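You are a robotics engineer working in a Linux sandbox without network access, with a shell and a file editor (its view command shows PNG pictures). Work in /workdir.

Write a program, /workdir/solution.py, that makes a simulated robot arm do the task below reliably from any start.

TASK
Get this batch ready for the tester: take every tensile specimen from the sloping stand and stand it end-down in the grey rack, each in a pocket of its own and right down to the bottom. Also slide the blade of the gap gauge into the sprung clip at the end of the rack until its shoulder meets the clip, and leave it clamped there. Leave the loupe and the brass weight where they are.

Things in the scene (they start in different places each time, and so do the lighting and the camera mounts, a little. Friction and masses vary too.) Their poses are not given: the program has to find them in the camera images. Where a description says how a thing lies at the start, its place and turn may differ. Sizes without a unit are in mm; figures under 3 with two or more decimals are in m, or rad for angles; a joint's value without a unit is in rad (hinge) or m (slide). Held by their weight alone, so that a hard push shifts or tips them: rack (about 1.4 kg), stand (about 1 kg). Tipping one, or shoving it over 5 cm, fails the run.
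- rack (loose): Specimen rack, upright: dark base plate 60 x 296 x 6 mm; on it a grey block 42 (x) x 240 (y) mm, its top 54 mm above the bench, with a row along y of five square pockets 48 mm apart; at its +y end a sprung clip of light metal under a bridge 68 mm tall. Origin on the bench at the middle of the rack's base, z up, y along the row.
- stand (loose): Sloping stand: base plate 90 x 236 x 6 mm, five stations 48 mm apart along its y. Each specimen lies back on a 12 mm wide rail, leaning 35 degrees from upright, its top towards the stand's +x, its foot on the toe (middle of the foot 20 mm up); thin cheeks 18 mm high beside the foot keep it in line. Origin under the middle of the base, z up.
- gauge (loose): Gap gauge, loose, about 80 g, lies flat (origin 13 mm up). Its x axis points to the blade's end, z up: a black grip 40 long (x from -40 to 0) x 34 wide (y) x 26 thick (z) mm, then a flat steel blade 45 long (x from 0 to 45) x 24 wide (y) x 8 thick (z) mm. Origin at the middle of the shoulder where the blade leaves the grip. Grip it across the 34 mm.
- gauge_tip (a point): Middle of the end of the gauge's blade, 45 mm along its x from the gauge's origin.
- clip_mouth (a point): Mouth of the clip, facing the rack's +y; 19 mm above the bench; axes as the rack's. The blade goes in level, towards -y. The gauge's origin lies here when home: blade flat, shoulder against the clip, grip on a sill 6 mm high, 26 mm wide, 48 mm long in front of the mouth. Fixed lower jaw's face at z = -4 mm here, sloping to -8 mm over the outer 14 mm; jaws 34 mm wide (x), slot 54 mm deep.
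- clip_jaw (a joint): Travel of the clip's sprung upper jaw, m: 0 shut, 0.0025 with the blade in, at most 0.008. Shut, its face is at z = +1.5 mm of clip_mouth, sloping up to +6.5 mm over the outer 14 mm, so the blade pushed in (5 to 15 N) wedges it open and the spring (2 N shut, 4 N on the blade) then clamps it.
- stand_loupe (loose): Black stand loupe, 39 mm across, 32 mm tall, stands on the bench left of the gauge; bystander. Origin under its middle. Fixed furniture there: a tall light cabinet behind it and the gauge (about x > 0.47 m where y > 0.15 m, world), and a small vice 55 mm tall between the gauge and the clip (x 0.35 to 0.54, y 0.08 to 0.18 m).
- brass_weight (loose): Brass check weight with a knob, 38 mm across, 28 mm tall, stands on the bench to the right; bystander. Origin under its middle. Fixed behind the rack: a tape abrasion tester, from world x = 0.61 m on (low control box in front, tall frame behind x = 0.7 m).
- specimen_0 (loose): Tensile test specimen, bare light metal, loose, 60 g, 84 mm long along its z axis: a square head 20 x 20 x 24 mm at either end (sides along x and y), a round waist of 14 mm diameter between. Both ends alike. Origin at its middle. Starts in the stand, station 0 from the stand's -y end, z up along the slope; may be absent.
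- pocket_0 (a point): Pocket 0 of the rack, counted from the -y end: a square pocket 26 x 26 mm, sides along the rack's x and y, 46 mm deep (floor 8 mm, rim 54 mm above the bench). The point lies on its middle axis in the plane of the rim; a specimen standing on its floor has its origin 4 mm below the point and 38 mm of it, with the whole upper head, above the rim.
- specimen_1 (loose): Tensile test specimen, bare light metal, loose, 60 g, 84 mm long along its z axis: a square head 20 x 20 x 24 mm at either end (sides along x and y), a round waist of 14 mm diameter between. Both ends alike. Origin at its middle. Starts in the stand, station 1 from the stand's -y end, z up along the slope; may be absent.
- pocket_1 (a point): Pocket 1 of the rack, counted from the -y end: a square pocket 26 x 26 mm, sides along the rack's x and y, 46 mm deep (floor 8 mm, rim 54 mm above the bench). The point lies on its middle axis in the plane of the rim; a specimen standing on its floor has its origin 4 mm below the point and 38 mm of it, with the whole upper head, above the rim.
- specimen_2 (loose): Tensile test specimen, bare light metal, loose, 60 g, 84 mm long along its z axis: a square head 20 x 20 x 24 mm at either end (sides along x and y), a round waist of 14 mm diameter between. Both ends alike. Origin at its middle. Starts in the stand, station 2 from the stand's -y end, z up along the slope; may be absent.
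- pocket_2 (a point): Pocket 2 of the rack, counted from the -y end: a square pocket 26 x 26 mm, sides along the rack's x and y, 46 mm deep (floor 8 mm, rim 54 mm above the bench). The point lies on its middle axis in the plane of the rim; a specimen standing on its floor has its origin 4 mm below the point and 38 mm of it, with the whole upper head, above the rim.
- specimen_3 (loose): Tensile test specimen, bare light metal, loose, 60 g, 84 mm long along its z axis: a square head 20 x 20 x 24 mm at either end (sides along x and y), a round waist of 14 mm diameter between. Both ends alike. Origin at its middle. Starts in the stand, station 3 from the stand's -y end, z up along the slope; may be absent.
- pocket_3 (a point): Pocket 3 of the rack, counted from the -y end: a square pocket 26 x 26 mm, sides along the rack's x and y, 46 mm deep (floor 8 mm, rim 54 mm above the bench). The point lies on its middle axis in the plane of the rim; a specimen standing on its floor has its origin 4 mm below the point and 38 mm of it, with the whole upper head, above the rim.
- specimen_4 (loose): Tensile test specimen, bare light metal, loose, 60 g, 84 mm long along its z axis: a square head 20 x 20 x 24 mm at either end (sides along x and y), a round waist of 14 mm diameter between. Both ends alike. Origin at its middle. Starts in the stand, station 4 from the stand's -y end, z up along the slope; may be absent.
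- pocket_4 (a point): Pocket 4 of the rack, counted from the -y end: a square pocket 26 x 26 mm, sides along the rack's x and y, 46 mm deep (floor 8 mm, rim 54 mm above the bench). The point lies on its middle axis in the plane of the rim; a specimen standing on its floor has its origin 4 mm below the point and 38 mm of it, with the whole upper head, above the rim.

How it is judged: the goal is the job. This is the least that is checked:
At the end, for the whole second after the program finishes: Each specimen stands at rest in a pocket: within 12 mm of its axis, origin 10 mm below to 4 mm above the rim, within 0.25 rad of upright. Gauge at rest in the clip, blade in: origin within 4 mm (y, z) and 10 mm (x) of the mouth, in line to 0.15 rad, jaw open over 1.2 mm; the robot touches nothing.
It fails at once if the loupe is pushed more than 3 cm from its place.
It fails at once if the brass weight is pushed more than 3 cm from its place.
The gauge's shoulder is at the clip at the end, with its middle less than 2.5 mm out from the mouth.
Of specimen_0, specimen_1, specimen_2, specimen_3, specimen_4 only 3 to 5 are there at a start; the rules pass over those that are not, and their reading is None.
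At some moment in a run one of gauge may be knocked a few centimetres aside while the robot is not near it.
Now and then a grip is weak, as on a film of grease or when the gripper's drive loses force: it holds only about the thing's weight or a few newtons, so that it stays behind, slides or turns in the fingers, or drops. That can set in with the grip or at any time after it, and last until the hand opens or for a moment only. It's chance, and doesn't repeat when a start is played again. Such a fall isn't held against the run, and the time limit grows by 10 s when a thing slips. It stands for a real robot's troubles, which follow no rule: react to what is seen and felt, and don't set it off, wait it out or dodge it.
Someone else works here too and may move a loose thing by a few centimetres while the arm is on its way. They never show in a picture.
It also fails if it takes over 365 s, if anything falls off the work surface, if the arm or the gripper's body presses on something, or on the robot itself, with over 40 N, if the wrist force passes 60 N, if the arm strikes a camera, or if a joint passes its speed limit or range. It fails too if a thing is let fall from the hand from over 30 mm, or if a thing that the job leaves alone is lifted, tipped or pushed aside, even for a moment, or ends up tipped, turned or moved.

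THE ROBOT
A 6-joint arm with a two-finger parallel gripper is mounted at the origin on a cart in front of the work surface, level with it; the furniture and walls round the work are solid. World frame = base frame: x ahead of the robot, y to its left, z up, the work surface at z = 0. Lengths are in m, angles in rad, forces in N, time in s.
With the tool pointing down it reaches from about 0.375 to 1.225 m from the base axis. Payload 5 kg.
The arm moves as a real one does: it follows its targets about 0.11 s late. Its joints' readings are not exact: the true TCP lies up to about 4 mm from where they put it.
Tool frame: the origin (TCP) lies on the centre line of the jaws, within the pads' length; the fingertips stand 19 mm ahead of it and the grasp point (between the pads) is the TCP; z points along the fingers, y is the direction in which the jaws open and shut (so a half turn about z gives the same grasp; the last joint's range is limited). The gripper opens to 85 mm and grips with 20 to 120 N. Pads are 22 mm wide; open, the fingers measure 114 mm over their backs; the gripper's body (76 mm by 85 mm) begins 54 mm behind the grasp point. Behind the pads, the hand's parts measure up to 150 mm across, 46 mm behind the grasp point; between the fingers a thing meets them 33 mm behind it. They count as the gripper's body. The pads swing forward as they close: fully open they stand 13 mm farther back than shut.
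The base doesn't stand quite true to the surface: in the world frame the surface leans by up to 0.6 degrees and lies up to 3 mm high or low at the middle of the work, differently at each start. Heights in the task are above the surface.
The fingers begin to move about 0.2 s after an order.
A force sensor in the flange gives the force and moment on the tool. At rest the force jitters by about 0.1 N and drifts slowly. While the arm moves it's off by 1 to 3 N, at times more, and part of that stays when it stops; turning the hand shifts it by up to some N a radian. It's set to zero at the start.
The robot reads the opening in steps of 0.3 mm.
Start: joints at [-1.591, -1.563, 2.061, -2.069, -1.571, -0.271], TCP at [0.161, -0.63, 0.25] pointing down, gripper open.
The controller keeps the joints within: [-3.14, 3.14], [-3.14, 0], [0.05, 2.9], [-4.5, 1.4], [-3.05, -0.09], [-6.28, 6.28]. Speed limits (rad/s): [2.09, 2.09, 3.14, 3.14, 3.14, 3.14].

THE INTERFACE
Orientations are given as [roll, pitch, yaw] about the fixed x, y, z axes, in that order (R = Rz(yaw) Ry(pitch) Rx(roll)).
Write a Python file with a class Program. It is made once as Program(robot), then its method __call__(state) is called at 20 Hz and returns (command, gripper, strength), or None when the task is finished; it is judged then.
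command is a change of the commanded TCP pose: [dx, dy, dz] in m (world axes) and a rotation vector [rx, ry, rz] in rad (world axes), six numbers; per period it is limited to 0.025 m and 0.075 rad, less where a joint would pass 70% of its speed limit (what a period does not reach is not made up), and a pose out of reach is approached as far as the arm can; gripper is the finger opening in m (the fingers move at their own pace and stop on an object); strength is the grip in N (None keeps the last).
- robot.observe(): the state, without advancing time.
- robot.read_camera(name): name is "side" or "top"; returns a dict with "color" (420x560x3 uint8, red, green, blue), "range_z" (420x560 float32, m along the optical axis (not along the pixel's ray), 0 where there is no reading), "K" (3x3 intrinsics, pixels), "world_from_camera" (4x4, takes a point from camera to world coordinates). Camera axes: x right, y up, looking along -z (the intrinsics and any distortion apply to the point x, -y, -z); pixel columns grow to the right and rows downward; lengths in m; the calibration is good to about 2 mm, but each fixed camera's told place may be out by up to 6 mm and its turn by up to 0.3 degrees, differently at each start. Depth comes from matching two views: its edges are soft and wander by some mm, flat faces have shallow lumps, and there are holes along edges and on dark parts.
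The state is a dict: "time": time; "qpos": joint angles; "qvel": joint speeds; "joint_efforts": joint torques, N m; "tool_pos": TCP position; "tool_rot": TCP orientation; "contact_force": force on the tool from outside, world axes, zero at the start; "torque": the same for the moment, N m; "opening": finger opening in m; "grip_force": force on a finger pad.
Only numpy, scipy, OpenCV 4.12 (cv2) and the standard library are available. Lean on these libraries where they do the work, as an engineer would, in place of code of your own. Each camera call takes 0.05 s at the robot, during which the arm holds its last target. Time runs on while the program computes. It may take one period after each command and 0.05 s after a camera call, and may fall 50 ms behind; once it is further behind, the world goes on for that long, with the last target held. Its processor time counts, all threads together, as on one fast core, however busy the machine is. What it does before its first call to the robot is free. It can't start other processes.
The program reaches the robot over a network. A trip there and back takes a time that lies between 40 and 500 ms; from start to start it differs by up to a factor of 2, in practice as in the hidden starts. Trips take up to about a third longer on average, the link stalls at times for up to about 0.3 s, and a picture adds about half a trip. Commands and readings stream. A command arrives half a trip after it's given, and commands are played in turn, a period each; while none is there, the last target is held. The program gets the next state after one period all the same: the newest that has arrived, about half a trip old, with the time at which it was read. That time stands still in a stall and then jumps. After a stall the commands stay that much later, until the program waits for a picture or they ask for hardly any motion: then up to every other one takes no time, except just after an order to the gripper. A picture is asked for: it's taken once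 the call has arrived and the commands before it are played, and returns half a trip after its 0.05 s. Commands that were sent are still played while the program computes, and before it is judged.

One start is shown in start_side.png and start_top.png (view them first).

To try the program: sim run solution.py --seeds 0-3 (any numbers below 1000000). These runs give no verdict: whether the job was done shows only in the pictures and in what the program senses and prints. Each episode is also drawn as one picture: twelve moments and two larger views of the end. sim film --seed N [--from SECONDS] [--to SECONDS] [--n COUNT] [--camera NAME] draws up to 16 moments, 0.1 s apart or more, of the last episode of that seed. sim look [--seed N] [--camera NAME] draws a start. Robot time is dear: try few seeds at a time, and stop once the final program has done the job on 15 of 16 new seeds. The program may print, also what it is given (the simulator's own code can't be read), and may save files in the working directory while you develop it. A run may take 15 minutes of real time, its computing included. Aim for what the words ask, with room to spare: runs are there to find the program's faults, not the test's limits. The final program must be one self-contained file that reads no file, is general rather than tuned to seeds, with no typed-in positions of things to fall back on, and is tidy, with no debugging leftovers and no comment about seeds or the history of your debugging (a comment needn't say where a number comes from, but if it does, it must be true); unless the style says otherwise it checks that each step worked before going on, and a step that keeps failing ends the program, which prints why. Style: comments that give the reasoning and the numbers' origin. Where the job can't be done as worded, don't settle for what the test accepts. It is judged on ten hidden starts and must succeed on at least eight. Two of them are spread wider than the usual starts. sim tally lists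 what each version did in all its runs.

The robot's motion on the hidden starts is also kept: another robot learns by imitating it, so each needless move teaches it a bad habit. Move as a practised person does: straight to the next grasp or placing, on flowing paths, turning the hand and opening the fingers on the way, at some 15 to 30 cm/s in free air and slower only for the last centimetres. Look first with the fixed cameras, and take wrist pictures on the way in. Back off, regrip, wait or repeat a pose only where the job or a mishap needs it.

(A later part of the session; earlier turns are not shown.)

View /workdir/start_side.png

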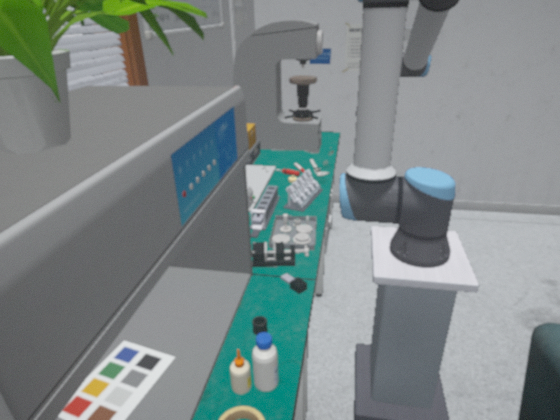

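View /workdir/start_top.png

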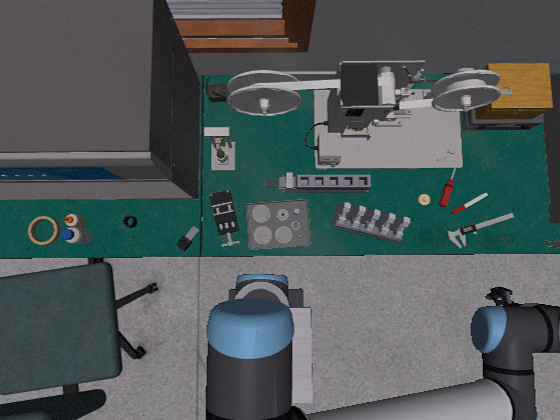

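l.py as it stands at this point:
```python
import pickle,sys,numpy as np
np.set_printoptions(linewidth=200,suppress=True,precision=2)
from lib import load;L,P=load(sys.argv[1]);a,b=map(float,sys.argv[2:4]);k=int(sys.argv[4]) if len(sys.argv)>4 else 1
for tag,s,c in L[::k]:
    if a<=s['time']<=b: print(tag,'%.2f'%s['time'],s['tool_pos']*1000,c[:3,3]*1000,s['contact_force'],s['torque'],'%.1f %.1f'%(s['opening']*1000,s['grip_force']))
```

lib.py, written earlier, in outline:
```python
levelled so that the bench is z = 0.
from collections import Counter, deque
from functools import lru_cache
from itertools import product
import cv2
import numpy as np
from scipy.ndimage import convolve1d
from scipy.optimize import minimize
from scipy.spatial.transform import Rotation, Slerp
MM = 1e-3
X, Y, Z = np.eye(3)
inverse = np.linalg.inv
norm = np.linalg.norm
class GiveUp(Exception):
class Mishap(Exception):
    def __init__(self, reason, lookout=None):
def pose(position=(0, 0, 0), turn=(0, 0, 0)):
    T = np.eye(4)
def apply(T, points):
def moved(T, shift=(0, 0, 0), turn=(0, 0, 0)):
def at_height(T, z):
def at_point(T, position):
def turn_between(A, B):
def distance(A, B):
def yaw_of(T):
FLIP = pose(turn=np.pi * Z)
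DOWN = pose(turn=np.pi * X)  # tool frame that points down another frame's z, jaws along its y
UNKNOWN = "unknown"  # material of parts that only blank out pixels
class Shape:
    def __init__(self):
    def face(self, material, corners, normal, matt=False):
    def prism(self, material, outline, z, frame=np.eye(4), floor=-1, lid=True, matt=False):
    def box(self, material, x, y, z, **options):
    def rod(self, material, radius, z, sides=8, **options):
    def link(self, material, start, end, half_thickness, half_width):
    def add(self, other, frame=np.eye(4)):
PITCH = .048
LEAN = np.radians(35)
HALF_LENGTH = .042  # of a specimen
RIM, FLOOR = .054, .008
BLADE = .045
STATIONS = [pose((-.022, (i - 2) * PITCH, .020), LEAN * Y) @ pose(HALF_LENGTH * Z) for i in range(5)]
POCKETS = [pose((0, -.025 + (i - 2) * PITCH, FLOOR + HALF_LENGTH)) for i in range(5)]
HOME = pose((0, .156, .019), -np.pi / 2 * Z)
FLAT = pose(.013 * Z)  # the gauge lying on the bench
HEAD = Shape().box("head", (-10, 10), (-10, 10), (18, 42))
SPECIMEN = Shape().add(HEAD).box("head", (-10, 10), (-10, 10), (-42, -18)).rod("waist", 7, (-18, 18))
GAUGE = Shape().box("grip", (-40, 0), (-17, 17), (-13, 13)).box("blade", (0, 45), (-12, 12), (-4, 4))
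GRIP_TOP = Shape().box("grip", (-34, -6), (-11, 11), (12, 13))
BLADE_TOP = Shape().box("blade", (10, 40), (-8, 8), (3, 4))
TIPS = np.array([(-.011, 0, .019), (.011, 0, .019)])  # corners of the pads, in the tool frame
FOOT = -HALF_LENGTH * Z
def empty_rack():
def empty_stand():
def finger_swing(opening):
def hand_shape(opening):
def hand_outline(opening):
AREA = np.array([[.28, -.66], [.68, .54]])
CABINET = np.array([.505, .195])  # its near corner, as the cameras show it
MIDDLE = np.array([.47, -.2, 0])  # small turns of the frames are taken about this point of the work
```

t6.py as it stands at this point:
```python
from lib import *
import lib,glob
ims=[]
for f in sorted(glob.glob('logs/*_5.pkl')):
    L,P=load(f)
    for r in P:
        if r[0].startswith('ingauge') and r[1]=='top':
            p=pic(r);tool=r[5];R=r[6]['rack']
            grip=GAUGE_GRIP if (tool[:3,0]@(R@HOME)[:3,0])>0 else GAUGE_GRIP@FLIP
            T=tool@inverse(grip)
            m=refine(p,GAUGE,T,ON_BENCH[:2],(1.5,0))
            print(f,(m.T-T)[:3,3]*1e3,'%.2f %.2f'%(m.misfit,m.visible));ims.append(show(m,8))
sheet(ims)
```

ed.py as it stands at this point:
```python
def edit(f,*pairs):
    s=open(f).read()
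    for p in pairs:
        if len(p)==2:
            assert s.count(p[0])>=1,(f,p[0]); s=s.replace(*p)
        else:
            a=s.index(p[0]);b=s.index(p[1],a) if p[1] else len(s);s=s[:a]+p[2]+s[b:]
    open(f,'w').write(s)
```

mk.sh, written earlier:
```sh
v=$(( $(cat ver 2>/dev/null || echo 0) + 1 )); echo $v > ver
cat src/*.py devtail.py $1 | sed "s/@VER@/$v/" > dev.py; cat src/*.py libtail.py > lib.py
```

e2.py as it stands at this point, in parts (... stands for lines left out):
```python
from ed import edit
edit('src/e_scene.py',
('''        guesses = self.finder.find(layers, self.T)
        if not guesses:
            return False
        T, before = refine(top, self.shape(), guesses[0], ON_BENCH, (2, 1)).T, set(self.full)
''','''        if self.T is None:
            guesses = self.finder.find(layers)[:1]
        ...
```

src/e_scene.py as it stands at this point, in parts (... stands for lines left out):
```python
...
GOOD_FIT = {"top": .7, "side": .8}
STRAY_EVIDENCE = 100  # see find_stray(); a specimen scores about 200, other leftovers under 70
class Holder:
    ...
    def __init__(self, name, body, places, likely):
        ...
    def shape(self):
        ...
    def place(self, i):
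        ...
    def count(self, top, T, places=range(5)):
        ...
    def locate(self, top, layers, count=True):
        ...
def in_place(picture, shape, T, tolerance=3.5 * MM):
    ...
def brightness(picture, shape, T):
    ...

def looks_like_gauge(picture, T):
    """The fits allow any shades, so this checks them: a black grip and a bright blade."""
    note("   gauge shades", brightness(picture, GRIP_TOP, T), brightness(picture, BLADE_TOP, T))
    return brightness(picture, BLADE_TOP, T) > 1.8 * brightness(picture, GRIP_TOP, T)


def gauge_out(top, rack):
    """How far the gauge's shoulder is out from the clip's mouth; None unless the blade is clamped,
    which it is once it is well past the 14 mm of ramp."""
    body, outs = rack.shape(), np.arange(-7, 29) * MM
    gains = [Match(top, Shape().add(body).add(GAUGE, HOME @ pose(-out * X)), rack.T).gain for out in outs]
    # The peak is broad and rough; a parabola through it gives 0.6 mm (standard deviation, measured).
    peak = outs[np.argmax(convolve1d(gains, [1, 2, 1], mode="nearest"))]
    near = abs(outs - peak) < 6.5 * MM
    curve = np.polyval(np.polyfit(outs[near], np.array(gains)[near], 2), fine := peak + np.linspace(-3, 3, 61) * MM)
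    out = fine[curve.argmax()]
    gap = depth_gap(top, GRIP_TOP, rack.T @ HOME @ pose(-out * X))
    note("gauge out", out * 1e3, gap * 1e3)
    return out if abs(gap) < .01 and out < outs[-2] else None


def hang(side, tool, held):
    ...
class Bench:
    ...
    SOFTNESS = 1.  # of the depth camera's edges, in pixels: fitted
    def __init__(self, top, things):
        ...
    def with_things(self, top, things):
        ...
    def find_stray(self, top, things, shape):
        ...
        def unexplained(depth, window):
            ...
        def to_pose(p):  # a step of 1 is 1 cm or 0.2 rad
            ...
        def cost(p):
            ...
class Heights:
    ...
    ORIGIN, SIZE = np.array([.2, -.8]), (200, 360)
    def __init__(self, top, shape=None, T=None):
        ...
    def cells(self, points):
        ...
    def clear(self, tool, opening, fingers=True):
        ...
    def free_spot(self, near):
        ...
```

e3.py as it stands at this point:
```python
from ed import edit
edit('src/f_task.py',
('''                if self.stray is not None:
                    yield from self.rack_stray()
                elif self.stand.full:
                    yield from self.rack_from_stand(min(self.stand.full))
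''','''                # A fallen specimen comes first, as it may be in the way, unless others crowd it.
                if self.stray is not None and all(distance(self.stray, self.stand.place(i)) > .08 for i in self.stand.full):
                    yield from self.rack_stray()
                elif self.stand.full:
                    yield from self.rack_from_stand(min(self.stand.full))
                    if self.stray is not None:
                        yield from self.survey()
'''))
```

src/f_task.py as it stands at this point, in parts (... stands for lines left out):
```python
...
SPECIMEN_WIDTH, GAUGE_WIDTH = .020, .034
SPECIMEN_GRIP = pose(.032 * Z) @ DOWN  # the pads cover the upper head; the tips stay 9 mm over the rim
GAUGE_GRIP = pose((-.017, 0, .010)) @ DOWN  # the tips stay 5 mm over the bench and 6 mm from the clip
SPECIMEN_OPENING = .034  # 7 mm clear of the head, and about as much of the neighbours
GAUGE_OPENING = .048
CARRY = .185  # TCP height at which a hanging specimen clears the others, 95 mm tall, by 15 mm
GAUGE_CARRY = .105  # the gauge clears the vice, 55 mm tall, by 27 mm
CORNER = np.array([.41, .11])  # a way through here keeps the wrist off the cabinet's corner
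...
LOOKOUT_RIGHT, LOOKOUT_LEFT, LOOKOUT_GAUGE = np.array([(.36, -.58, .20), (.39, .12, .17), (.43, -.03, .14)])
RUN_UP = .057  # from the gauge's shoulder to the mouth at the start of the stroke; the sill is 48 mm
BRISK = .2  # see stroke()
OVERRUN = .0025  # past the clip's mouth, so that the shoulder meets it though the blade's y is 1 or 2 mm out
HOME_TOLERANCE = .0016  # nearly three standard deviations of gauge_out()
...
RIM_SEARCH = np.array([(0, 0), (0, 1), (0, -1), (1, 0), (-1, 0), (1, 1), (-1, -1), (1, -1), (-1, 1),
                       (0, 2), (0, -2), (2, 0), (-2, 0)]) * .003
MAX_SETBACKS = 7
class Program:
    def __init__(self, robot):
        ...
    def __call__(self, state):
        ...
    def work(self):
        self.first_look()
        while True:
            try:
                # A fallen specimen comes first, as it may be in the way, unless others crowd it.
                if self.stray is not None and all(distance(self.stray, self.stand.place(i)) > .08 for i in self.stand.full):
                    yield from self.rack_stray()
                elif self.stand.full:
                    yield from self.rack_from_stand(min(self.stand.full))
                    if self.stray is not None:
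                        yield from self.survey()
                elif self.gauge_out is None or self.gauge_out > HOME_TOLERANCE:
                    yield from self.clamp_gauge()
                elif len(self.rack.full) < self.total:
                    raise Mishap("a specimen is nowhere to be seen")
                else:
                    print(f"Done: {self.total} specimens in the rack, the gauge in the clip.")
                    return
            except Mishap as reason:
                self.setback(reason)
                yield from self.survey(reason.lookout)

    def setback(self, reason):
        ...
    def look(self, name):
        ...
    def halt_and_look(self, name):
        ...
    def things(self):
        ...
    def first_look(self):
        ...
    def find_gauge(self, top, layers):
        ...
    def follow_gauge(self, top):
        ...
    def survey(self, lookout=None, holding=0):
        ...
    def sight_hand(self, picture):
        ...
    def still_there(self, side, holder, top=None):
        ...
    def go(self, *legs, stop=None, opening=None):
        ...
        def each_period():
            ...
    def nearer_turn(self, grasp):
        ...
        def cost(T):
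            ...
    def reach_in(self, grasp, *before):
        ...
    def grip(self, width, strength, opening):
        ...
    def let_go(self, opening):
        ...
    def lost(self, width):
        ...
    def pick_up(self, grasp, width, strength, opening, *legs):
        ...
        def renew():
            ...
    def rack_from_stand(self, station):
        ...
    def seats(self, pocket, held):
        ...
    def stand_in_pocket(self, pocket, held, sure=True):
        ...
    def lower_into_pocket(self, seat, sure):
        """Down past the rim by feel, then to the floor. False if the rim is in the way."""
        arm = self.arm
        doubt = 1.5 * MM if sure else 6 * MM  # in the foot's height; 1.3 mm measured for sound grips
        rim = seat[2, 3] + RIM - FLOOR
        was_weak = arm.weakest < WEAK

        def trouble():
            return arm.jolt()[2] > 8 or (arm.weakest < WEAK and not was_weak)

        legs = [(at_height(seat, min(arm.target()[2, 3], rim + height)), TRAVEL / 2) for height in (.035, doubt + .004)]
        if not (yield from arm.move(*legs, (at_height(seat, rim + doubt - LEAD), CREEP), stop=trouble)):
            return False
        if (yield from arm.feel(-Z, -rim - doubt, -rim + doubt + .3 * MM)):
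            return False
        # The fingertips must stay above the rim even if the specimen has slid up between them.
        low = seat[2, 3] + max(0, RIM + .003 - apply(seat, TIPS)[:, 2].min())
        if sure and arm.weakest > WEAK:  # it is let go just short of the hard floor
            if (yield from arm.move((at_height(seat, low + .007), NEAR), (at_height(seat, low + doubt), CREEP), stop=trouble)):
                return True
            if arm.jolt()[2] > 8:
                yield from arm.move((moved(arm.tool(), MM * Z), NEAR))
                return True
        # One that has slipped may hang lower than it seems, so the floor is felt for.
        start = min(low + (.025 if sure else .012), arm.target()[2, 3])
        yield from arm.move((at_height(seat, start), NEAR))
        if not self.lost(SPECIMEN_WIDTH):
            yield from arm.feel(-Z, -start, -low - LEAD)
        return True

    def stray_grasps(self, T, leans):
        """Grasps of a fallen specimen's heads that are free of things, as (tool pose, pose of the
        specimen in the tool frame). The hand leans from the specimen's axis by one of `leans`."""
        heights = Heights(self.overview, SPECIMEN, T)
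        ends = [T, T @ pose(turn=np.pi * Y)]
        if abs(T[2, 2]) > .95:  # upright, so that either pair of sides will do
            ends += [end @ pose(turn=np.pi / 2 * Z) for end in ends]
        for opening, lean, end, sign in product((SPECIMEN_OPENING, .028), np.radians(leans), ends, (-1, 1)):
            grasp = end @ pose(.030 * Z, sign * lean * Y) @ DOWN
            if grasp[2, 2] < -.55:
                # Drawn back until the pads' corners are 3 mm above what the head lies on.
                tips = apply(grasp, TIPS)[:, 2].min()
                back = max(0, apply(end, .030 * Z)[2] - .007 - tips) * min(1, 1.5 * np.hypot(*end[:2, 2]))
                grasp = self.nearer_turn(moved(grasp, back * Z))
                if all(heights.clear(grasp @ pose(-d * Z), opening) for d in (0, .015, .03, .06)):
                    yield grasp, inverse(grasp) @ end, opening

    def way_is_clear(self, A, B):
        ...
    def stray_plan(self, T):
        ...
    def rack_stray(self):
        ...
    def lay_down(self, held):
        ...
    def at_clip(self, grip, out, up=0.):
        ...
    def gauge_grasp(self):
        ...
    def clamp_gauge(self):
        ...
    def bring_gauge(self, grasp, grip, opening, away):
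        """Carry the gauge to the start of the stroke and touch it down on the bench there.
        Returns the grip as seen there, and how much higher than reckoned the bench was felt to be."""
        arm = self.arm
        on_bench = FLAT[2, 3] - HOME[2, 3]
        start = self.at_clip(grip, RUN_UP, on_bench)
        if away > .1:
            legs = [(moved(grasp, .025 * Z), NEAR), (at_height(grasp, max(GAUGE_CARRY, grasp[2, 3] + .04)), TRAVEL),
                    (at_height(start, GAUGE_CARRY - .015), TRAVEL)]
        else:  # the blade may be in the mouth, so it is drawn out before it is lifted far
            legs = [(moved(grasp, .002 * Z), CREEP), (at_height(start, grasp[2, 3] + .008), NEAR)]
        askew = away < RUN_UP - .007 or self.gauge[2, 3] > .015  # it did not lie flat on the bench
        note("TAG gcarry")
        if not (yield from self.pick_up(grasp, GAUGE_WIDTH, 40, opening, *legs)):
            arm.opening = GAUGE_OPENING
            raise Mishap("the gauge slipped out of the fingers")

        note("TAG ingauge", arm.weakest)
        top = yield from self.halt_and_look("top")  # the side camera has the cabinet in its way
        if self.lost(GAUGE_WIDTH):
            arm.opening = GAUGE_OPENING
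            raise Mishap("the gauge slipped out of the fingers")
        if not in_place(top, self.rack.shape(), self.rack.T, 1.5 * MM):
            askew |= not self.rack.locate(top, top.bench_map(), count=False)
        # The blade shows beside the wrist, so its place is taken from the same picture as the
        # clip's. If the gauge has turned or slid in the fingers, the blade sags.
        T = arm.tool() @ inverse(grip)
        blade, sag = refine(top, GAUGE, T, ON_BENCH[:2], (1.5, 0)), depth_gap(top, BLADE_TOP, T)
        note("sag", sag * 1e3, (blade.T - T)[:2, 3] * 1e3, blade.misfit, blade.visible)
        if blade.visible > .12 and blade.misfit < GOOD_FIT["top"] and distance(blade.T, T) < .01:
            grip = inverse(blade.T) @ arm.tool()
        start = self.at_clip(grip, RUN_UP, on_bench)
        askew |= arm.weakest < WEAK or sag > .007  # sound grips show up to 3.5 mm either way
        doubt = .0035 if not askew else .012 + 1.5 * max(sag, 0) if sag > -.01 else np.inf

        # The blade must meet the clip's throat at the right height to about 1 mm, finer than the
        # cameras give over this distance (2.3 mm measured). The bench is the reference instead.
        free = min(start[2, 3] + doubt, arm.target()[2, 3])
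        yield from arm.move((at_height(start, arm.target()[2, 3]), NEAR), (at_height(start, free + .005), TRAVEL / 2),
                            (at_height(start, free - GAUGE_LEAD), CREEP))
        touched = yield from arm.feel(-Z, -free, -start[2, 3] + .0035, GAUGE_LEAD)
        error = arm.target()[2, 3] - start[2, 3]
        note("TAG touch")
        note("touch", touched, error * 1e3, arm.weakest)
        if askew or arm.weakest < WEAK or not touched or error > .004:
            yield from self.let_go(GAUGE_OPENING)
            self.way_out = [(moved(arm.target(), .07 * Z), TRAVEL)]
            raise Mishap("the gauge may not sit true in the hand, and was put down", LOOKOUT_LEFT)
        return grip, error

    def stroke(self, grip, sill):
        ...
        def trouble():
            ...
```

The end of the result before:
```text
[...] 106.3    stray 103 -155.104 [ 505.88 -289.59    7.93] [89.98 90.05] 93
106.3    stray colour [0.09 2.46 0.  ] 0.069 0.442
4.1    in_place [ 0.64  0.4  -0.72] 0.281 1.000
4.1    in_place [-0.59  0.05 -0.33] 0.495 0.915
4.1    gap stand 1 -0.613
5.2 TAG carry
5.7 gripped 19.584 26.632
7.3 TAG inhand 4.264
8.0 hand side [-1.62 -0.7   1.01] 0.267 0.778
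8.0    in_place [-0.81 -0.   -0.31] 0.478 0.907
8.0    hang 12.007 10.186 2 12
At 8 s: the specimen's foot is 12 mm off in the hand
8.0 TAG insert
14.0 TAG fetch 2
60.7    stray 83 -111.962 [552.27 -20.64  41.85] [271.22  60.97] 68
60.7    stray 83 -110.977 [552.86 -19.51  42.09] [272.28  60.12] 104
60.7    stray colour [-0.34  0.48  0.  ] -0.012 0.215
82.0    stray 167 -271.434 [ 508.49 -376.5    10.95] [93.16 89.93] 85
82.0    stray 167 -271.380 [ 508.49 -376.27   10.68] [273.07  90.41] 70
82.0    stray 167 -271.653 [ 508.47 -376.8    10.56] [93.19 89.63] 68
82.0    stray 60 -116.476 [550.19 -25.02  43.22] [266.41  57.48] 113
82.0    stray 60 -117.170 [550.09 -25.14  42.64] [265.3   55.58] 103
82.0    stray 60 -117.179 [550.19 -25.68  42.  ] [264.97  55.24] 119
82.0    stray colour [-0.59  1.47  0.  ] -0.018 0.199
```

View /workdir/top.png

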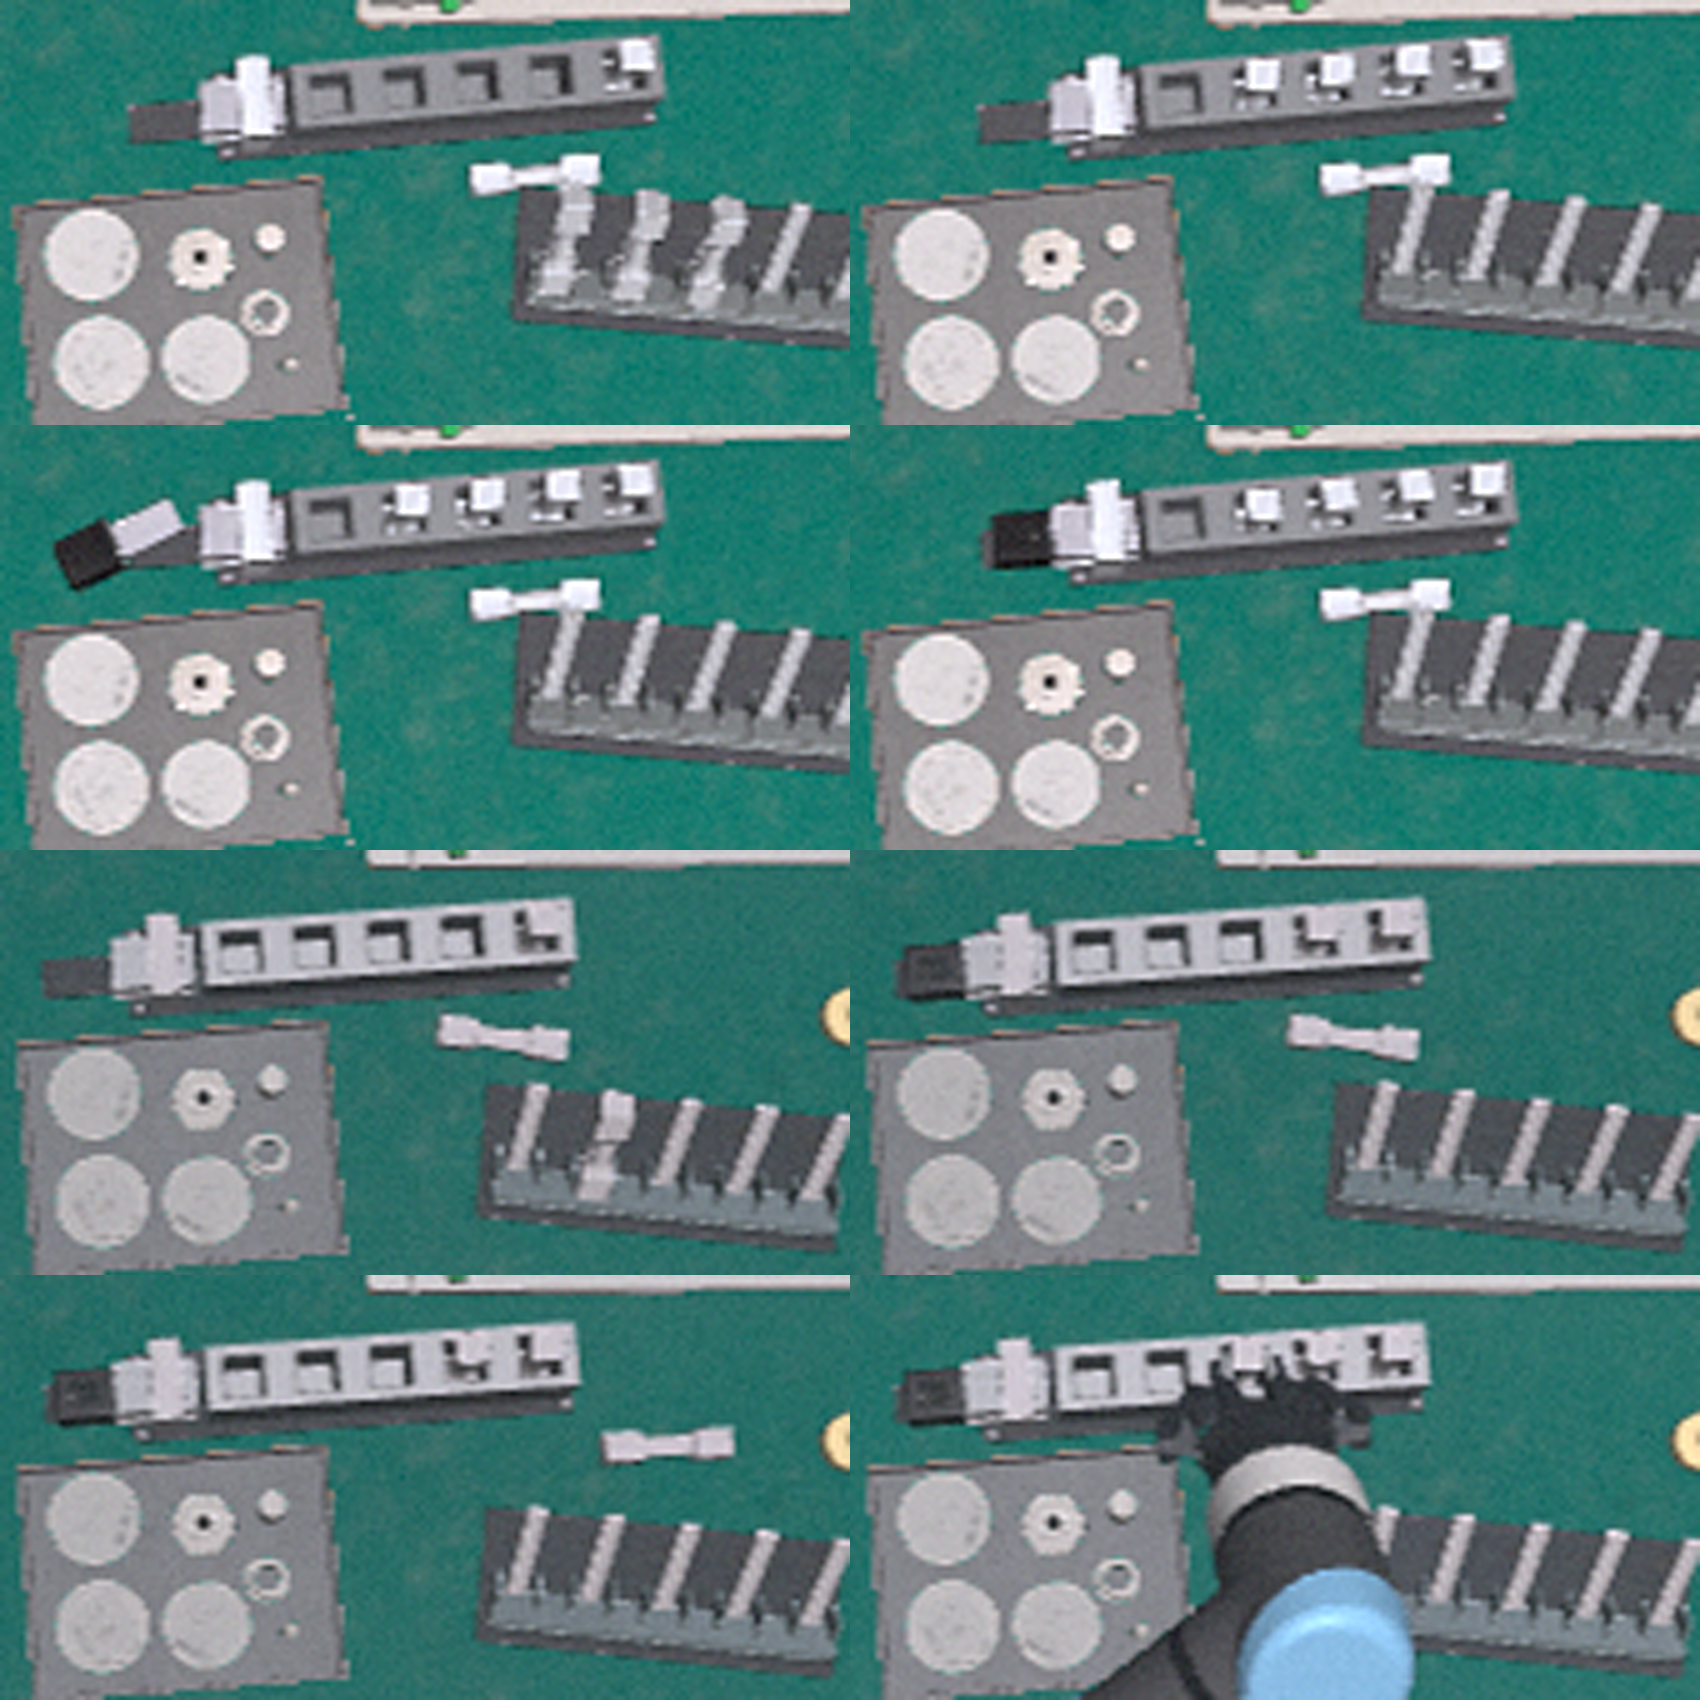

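```bash
cd /workdir; export OMP_NUM_THREADS=1; python3 l.py 5548_8 97.5 100 4; python3 l.py 5548_8 94 97.5 20; cat > t8.py <<'E'
from lib import *
import lib
lib.note=lambda *a:None
for f,ts,T in (('5548_8',(21,58,84,92,106),pose((.5057,-.287,.01),1.62*Z)@pose(turn=np.pi/2*Y)),('3413_8',(22,46,57,60),None)):
  L,P=load(f)
  r0=P[0];p0=pic(P[0]);p0.T=[r for r in P[1:] if r[1]=='top'][0][3]
  rack=Holder("rack", empty_rack(), POCKETS, []);stand=Holder("stand", empty_stand(), STATIONS, range(5))
  lay=p0.bench_map();rack.locate(p0,lay);stand.locate(p0,lay)
  B=Bench(p0,[(h.shape(),h.T) for h in (rack,stand)])
  for t in ts:
    r=min((r for r in P if r[0]=='survey'),key=lambda r:abs(r[4]['time']-t));p=pic(r)
    lay=p.bench_map();rack.locate(p,lay);stand.locate(p,lay)
    T=B.find_stray(p,[(h.shape(),h.T) for h in (rack,stand)],SPECIMEN)
    H=Heights(p,SPECIMEN,T);res=[]
    for along,op in ((0,.022),(.03,.028),(-.03,.028)):
      for lean in (0,-20,20):
        for roll in ((0,-10,10,-20,20) if along==0 else (0,)):
            ax=T[:3,2];G=pose(apply(T,along*Z),np.arctan2(ax[1],ax[0])*Z)@pose(turn=np.radians(roll)*X)@pose(turn=np.radians(lean)*Y)@DOWN
            G=moved(G,(.003-apply(G,TIPS)[:,2].min())*Z)
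            m=min((lambda q:(q[:,2]-H.map[H.cells(q)]).min())(apply(G@pose(-d*Z),hand_outline(op))) for d in (0,.015,.03,.06))
            if m>0.001: res.append((along,lean,roll))
    print(f,t,T[:3,3]*1e3,res)
E
python3 t8.py
```

```text
stray 97.67 [ 504.2 -246.7   44.3] [ 504.3 -247.8   42.6] [-0.4  0.2  0.6] [ 1.   0.1 -0. ] 28.0 0.0
stray 97.86 [ 504.2 -247.2   43.5] [ 504.3 -248.3   41.8] [-0.2 -0.5  1. ] [ 1.   0.1 -0. ] 28.0 0.0
stray 98.06 [ 504.3 -247.8   42.6] [ 504.4 -248.8   40.8] [-0.7 -0.5  1. ] [ 1.   0.1 -0. ] 28.0 0.0
stray 98.27 [ 504.3 -248.3   41.6] [ 504.4 -249.4   39.9] [-0.7 -0.8  0.9] [ 1.   0.1 -0. ] 28.0 0.0
stray 98.46 [ 504.4 -248.8   40.8] [ 504.4 -249.9   39.1] [-0.4 -0.3  0.6] [ 1.   0.1 -0. ] 28.0 0.0
stray 98.67 [ 504.4 -249.4   39.7] [ 504.5 -250.5   38. ] [-0.9 -0.3  1.1] [ 1.1  0.1 -0. ] 28.0 0.0
stray 98.88 [ 504.4 -249.9   38.9] [ 504.5 -251.    37.2] [-0.4 -0.3  0.7] [ 1.   0.1 -0. ] 28.0 0.0
stray 99.06 [ 504.5 -250.4   38. ] [ 504.5 -251.5   36.3] [-1.  -0.3  1. ] [ 1.   0.1 -0. ] 28.0 0.0
stray 99.27 [ 504.5 -251.    37.1] [ 504.6 -252.    35.4] [-1.8  0.3  1.6] [ 1.   0.2 -0.1] 28.0 0.0
stray 99.47 [ 504.6 -251.6   36.4] [ 504.5 -251.3   36.6] [-2.8  0.7  7.3] [ 0.6  0.2 -0.2] 28.0 0.0
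stray 99.67 [ 505.  -252.5   36. ] [ 504.2 -246.7   44.4] [-3.8 -0.  15.6] [-0.6 -0.2 -0.3] 28.0 0.0
stray 99.87 [ 504.5 -251.    37.1] [ 503.6 -237.8   60. ] [-1.  -0.6 -0.5] [ 1.   0.2 -0.1] 28.0 0.0
stray 94.47 [ 447.1 -369.   192.7] [ 483.4 -279.8  188.7] [-1.2  0.2  1.2] [ 0.7  0.1 -0. ] 28.0 0.0
stray 95.47 [ 503.2 -232.5  130.4] [ 503.2 -232.7   82.3] [ 0.1 -0.9  2.2] [ 1.1  0.1 -0. ] 28.0 0.0
stray 96.47 [ 504.  -243.7   49.4] [ 504.1 -244.8   47.7] [-0.3 -0.5  0.8] [ 1.1  0.1 -0. ] 28.0 0.0
stray 97.46 [ 504.2 -246.1   45.3] [ 504.2 -247.2   43.6] [-0.5 -0.5  0.9] [ 1.   0.1 -0. ] 28.0 0.0
5548_8 21 [439.5 279.2  18.2] [(-0.03, 20, 0)]
5548_8 58 [439.  279.3  18.2] [(-0.03, 20, 0)]
5548_8 84 [545.  -77.   41.4] []
5548_8 92 [547.7 -72.5  36.9] []
5548_8 106 [545.7 -76.4  42. ] [(-0.03, 0, 0), (-0.03, -20, 0), (-0.03, 20, 0)]
3413_8 22 [ 497.2 -266.2   10.2] []
3413_8 46 [547.3 -20.3  42. ] []
3413_8 57 [548.6 -18.4  42.5] []
3413_8 60 [552.  -17.6  43.2] []
```

```bash
cd /workdir; export OMP_NUM_THREADS=1; sed -n '/^82.0 plan/,$p' logs/r3413_8.txt | grep -v in_place| cut -c1-100; python3 - <<'E'
from lib import *
for f,t0 in (('3413_8',92),('4791_7',68)):
  L,P=load(f)
  F=np.array([s['contact_force'] for _,s,_ in L]);t=np.array([s['time'] for _,s,_ in L]);p=np.array([s['tool_pos'] for _,s,_ in L])*1e3;Q=np.array([s['torque'] for _,s,_ in L])
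  from scipy.signal import find_peaks
  for i in find_peaks(F[:,2],prominence=6,distance=20)[0]:
    if t[i]>t0:
        j=i
        while F[j,2]-F[i-15,2]>2:j-=1
        print(f,'%.1f'%t[i],p[j],p[i,2].round(1),F[i]-F[i-15],(Q[i]-Q[i-15])*10)
  print(p[-10:][0],p[t>t0+10][:,2].min())
E
```

```text
82.0 plan [ 509.   -405.31   23.95] [-0.03  0.77 -0.64] 2
91.2 gripped 19.312 33.100
94.5 TAG inhand 32.971
95.0    hang 13.789 12.811 2 2
95.0 TAG insert
At 97 s: the specimen did not go in
At 100 s: the specimen did not go in
At 102 s: the specimen did not go in
At 105 s: the specimen did not go in
At 107 s: the specimen did not go in
108.9 TAG inhand 32.913
109.4    hang 14.873 14.201 2 2
109.4 TAG insert
At 112 s: the specimen did not go in
At 114 s: the specimen did not go in
At 117 s: the specimen did not go in
Done: 3 specimens in the rack, the gauge in the clip.
3413_8 97.6 [ 539.6 -188.2  119.5] 118.8 [-2.2  1.9 17.7] [  9.5 -27.8   4.5]
3413_8 100.1 [ 542.6 -188.   119.7] 118.8 [-2.   0.4 14. ] [  5.7 -20.9   2.4]
3413_8 102.5 [ 536.6 -188.4  120. ] 119.2 [-1.3  2.6 16.3] [  9.3 -25.7   5.2]
3413_8 105.0 [ 539.4 -185.2  119.5] 119.1 [-3.6  2.7 18.4] [  9.8 -26.8   4.7]
3413_8 107.3 [ 539.8 -191.2  119.7] 118.9 [-0.8  0.9  8.5] [  4.2 -13.6   2.2]
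3413_8 112.0 [ 542.4 -185.   119.6] 119.0 [-3.9  2.5 20.1] [  9.5 -28.3   4.3]
3413_8 114.5 [ 536.8 -191.4  119.9] 119.2 [-0.8  2.1 14.8] [  6.9 -23.6   3.7]
3413_8 116.9 [ 536.4 -185.4  119.9] 119.2 [-2.1  3.  15.7] [  8.7 -24.    4.6]
[ 542.6 -190.7   79.2] 75.53252100681134
4791_7 70.2 [ 521.2 -284.   139.9] 138.9 [ 1.5  0.8 12.6] [  3.4 -15.4   1. ]
4791_7 72.0 [ 524.2 -284.2  139.5] 138.5 [ 0.9  2.3 10.9] [  5.1 -11.    1.6]
4791_7 73.8 [ 518.3 -283.9  140. ] 139.2 [ 0.6  0.3 13.1] [  3.1 -14.5   0.9]
4791_7 75.7 [ 521.3 -281.1  139.9] 138.9 [ 1.3  0.8 12.5] [  1.8 -13.8   0.4]
4791_7 77.5 [ 521.1 -287.   139.9] 139.0 [ 0.4  2.1 13.4] [  5.  -13.7   1.4]
4791_7 81.0 [ 521.2 -284.   138.8] 137.6 [-2.   2.5 16.8] [  7.3 -11.    2.8]
4791_7 82.9 [ 524.2 -284.1  138.9] 138.1 [-3.1  0.8 13.5] [ 3.7 -7.5  1.4]
4791_7 84.8 [ 518.2 -283.9  139.2] 138.3 [0.5 0.9 6.7] [ 1.3 -7.6  0.4]
4791_7 86.8 [ 521.3 -281.1  138.4] 137.5 [-2.4  2.5 14.5] [ 3.8 -6.9  1.5]
4791_7 88.7 [ 521.  -287.   138.6] 137.8 [-1.5  3.  17.8] [  8.8 -14.1   3.4]
4791_7 94.1 [ 523.5 -284.1  143.1] 129.3 [ 9.1 -1.1 38.2] [ -6.5 -51.    0.1]
[ 523.4 -284.1  143.6] 124.39894736434302
```

```bash
cd /workdir; export OMP_NUM_THREADS=1; cat > t6.py <<'E'
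from lib import *
import lib,glob
ims=[]
for f in sorted(glob.glob('logs/*_[35789].pkl')):
    L,P=load(f)
    for r in P:
        if r[0].startswith('ingauge') and r[1]=='top':
            p=pic(r);tool=r[5];R=r[6]['rack']
            grip=GAUGE_GRIP if (tool[:3,0]@(R@HOME)[:3,0])>0 else GAUGE_GRIP@FLIP
            T=tool@inverse(grip)
            m=refine(p,GAUGE,T,ON_BENCH[:2],(1.5,0))
            both=Shape().add(GAUGE).add(empty_rack(),inverse(T)@R)
            ys=np.arange(-9,10)*MM
            G=[Match(p,Shape().add(empty_rack()).add(GAUGE,inverse(R)@moved(T,(m.T[0,3]-T[0,3],y,0))),R).gain for y in ys]
            print(f,(m.T-T)[:3,3]*1e3,'%.2f %.2f'%(m.misfit,m.visible),ys[np.argmax(G)]*1e3,np.round(G-max(G)))
            if f[-5] in '78': ims.append(show(m,8))
sheet(ims)
E
python3 t6.py
```

View /workdir/top.png

```text
logs/r3413_8.pkl [-1.4 -5.8  0. ] 0.52 0.39 -1.0 [ -58.  -55.  -44.  -27.  -18.  -15.   -2.   -0.    0.  -14.  -19.  -24.  -32.  -37.  -42.  -62. -108. -115. -121.]
logs/r4195_5.pkl [-1.8  4.1  0. ] 0.32 0.23 4.0 [-138. -129. -117. -104.  -94.  -84.  -69.  -62.  -52.  -42.  -38.  -31.  -23.    0.   -6.  -14.  -20.  -27.  -34.]
logs/r4195_5.pkl [0.1 0.9 0. ] 0.36 0.26 3.0 [-83. -72. -62. -53. -46. -38. -29. -21. -14. -12. -10. -19.   0.  -8. -16. -23. -47. -55. -64.]
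logs/r4791_7.pkl [-1.4  2.9  0. ] 0.39 0.23 2.0 [-99. -92. -88. -79. -69. -58. -51. -39. -27. -21. -13.   0.  -1.  -2.  -8. -19. -28. -28. -35.]
logs/r5548_8.pkl [0.8 4.5 0. ] 0.67 0.22 5.0 [-128. -119. -112.  -98.  -85.  -76.  -66.  -52.  -41.  -32.  -11.   -5.   -2.   -1.    0.   -9.  -12.   -9.  -17.]
logs/r5548_8.pkl [-0.8 -0.7  0. ] 0.55 0.27 -1.0 [-68. -61. -48. -42. -31. -21. -13.  -2.   0.  -1.  -2. -12. -18. -24. -34. -42. -48. -55. -66.]
logs/r5816_3.pkl [-1.3  1.7  0. ] 0.36 0.29 1.0 [-108.  -98.  -77.  -68.  -56.  -46.  -32.  -27.  -19.   -6.    0.   -2.  -12.  -28.  -36.  -42.  -43.  -48.  -55.]
logs/r6934_5.pkl [-2.   0.9  0. ] 0.47 0.18 0.0 [ -64.  -55.  -51.  -43.  -43.  -33.  -24.  -17.   -8.    0.   -7.  -14.  -21.  -30.  -38.  -43.  -53.  -62. -123.]
logs/r7717_5.pkl [-0.   5.5  0. ] 0.31 0.28 5.0 [-149. -143. -131. -118. -107.  -98.  -87.  -73.  -63.  -51.  -39.  -30.  -25.  -15.    0.   -6.  -13.  -16.  -24.]
logs/r8079_5.pkl [-0.   5.7  0. ] 0.26 0.25 6.0 [-132. -128. -113. -100.  -91.  -81.  -66.  -58.  -48.  -36.  -30.  -23.  -10.   -5.   -1.    0.   -2.   -7.  -19.]
```

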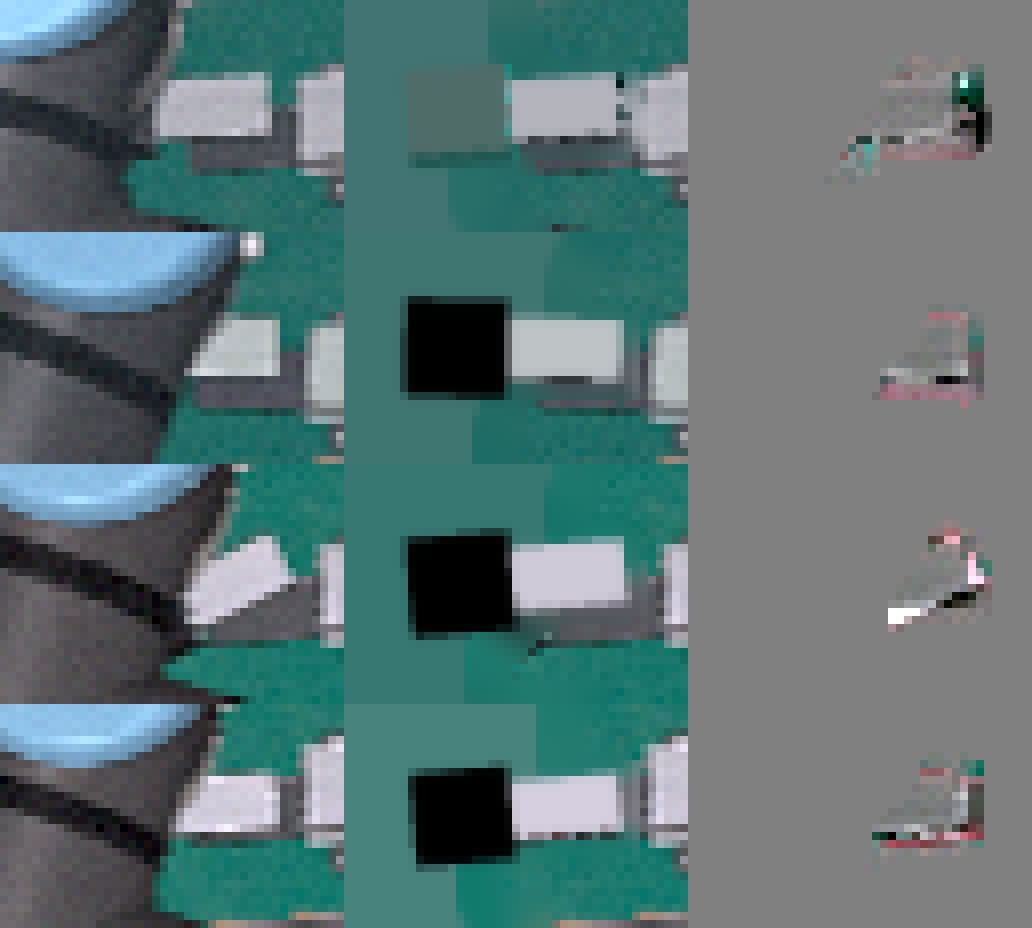

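```bash
cd /workdir; export OMP_NUM_THREADS=1; cat > e4.py <<'E'
from ed import edit
edit('src/e_scene.py',
("def gauge_out(top, rack):","def hang",'''def drawn_back(top, rack, T, least, most):
    """How far back along its blade from T the gauge lies, between two limits in mm. The rack is
    drawn with it, or else the bright clip would pass for more blade."""
    body, T, backs = rack.shape(), inverse(rack.T) @ T, np.arange(least, most + 1) * MM
    gains = np.array([Match(top, Shape().add(body).add(GAUGE, T @ pose(-back * X)), rack.T).gain for back in backs])
    # The peak is broad and rough; a parabola through it gives 0.6 mm (standard deviation, measured).
    peak = backs[np.argmax(convolve1d(gains, [1, 2, 1], mode="nearest"))]
    near, fine = abs(backs - peak) < 6.5 * MM, peak + np.linspace(-2, 2, 41) * MM
    return fine[np.polyval(np.polyfit(backs[near], gains[near], 2), fine).argmax()]


def gauge_out(top, rack):
    """How far the gauge's shoulder is out from the clip's mouth; None unless the blade is clamped,
    which it is once it is well past the 14 mm of ramp."""
    out = drawn_back(top, rack, rack.T @ HOME, -7, 28)
    gap = depth_gap(top, GRIP_TOP, rack.T @ HOME @ pose(-out * X))
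    note("gauge out", out * 1e3, gap * 1e3)
    return out if abs(gap) < .01 and out < .027 else None


'''))
edit('src/f_task.py',
("        blade, sag = refine(top, GAUGE","        start = self.at_clip(grip, RUN_UP, on_bench)\n        askew |=",
'''        sag = depth_gap(top, BLADE_TOP, T)
        if abs(sag) < .007:
            back = drawn_back(top, self.rack, T, -10, 12)
            note("sag", sag * 1e3, back * 1e3)
            grip = pose(back * X) @ grip
'''),
('''                if self.stray is not None and all(distance(self.stray, self.stand.place(i)) > .08 for i in self.stand.full):''',
 '''                if self.stray_is_free():'''),
('''                    if self.stray is not None:
                        yield from self.survey()
''','''                    if self.stray_is_free():  # it may have shifted meanwhile
                        yield from self.survey()
'''),
("    def stray_grasps(self",'''    def stray_is_free(self):
        """Whether there is a fallen specimen, with none in the stand within its own length of it."""
        return self.stray is not None and all(
            distance(self.stray, self.stand.place(i)) > 2 * HALF_LENGTH for i in self.stand.full)

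    def stray_grasps(self'''),
("a specimen is nowhere to be seen","a specimen is missing or out of the fingers' reach"),
('''        yield from arm.move((at_height(seat, start), NEAR))
        if not self.lost(SPECIMEN_WIDTH):
''','''        free = yield from arm.move((at_height(seat, start), CREEP), stop=lambda: arm.jolt()[2] > 8)
        if free and not self.lost(SPECIMEN_WIDTH):
'''))
E
python3 e4.py; sh mk.sh; cat > t6.py <<'E'
from lib import *
import lib,glob
rack=Holder("rack", empty_rack(), POCKETS, [])
for f in sorted(glob.glob('logs/*_[35789].pkl')):
    L,P=load(f)
    for r in P:
        if r[0].startswith('ingauge') and r[1]=='top':
            p=pic(r);tool=r[5];R=rack.T=r[6]['rack'];rack.full=r[6]['rf']
            grip=GAUGE_GRIP if (tool[:3,0]@(R@HOME)[:3,0])>0 else GAUGE_GRIP@FLIP
            t=time.time();print(f,'%.1f'%(drawn_back(p,rack,tool@inverse(grip),-10,12)*1e3),time.time()-t)
E
python3 t6.py; sim run dev.py --seeds 12,16,17,18 2>&1 | cut -c1-200
```

```text
logs/r3413_8.pkl -1.2 0.0858926773071289
logs/r4195_5.pkl 5.2 0.06857919692993164
logs/r4195_5.pkl 1.6 0.06924033164978027
logs/r4791_7.pkl 3.5 0.0669245719909668
logs/r5548_8.pkl 5.2 0.08551907539367676
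logs/r5548_8.pkl -0.4 0.0776221752166748
logs/r5816_3.pkl 1.6 0.06791257858276367
logs/r6934_5.pkl 1.2 0.07462549209594727
logs/r7717_5.pkl 6.0 0.08557987213134766
logs/r8079_5.pkl 5.6 0.08308577537536621
seed 12: ran (58.56 s, 1.68 s of it while the program computed)
  peaks (forces smoothed over 0.04 s; joint_speed as a share of its limit): {'wrist_N': 25.03, 'joint_speed': 0.31}; upsets: ['gauge knocked at 10.6 s']
  printed:
    /workdir/logs/r8079_9.pkl
    0.2 locate stand [ 403.75 -333.81] -0.124 0.284 1.000 {0, 1, 2, 3, 4}
    0.2 locate rack [ 549.2  -179.72] -0.055 0.236 1.000 set()
    0.2 gauge [375.36 320.65] 0.366 0.277 1.000 0.205
    At 29 s: weak grip, gripping again
    43.1 gauge [394.67 352.57] 0.473 0.254 1.000 1.392
    43.3 gauge grasp True 0 0.048
    51.3 sag 2.764 6.100
    53.2 touch True 0.988 39.763
    56.8 locate rack [ 548.98 -182.51] -0.055 0.394 1.000 {0, 1, 2, 3, 4}
    56.8 locate stand [ 403.94 -333.75] -0.127 0.220 1.000 set()
    56.8 gauge out 0.200 -1.078
    Done: 5 specimens in the rack, the gauge in the clip.
seed 16: ran (60.75 s, 2.17 s of it while the program computed)
  peaks (forces smoothed over 0.04 s; joint_speed as a share of its limit): {'wrist_N': 19.44, 'joint_speed': 0.34}; upsets: ['rack was moved 20 mm at 3.5 s']
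  printed:
    /workdir/logs/r0436_9.pkl
    0.3 locate stand [ 458.17 -398.68] 0.027 0.298 1.000 {1, 2, 4}
    0.3 locate rack [ 559.43 -231.6 ] 0.076 0.321 1.000 set()
    0.3 gauge [388.1  361.59] -0.051 0.248 1.000 0.856
    4.4 locate rack [ 574.89 -220.46] 0.063 0.349 1.000 set()
    33.0 gauge grasp True 0 0.048
    At 40 s: the gauge slipped out of the fingers
    43.7 locate rack [ 574.74 -220.13] 0.062 0.353 1.000 {0, 1, 2}
    43.7 locate stand [ 458.56 -398.73] 0.024 0.267 1.000 set()
    43.7 gauge out -0.100 26.073
    43.7 gauge [399.9  252.57] -0.781 0.219 1.000 0.341
    43.7 gauge grasp True 0 0.048
    52.8 sag -0.620 1.000
    55.0 touch True 0.364 39.746
    59.0 locate rack [ 574.87 -223.28] 0.061 0.428 1.000 {0, 1, 2}
    59.0 locate stand [ 458.57 -398.76] 0.024 0.271 1.000 set()
    59.0 gauge out -0.500 2.979
    Done: 3 specimens in the rack, the gauge in the clip.
seed 17: ran (41.68 s, 1.65 s of it while the program computed)
  peaks (forces smoothed over 0.04 s; joint_speed as a share of its limit): {'wrist_N': 23.01, 'joint_speed': 0.3}; upsets: ['gauge knocked at 20.4 s']
  printed:
    /workdir/logs/r9745_9.pkl
    0.2 locate stand [ 403.83 -309.85] 0.093 0.221 1.000 {0, 2, 3}
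    0.2 locate rack [ 556.14 -240.2 ] -0.023 0.192 1.000 set()
    0.2 gauge [429.7  285.12] 0.064 0.176 1.000 3.029
    26.6 gauge [398.46 235.25] -0.371 0.237 1.000 -0.305
    26.9 gauge grasp True 0 0.048
    34.0 sag -1.580 1.200
    36.0 touch True 0.756 40.144
    39.9 locate rack [ 555.98 -243.08] -0.023 0.270 1.000 {0, 1, 2}
    39.9 locate stand [ 404.54 -309.82] 0.093 0.186 1.000 set()
    39.9 gauge out -0.500 -2.418
    Done: 3 specimens in the rack, the gauge in the clip.
seed 18: ran (54.48 s, 1.82 s of it while the program computed)
  peaks (forces smoothed over 0.04 s; joint_speed as a share of its limit): {'wrist_N': 19.39, 'joint_speed': 0.31}; upsets: ['rack was moved 35 mm at 8.0 s', 'gauge knocked at 21.2 s']
  printed:
    /workdir/logs/r5061_9.pkl
    0.3 locate stand [ 399.57 -357.  ] -0.171 0.258 1.000 {0, 1, 2, 4}
    0.3 locate rack [ 561.16 -234.81] -0.072 0.192 1.000 set()
    0.3 gauge [376.8  370.38] -0.589 0.268 1.000 1.133
    8.8 locate rack [ 570.96 -201.62] -0.072 0.253 0.778 set()
    38.1 gauge [434.64 378.45] -0.376 0.266 1.000 -0.503
    38.3 gauge grasp True 0 0.048
    46.7 sag 3.949 0.200
    48.5 touch True 1.785 39.658
    52.6 locate rack [ 570.51 -203.98] -0.075 0.424 1.000 {0, 1, 2, 3}
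    52.6 locate stand [ 400.57 -357.19] -0.169 0.215 1.000 set()
    52.6 gauge out -0.100 0.415
    Done: 4 specimens in the rack, the gauge in the clip.
seed 12 drawn, picture: /workdir/pics/film_40_12.png
seed 16 drawn, picture: /workdir/pics/film_40_16.png
seed 17 drawn, picture: /workdir/pics/film_40_17.png
seed 18 drawn, picture: /workdir/pics/film_40_18.png
4 run
```

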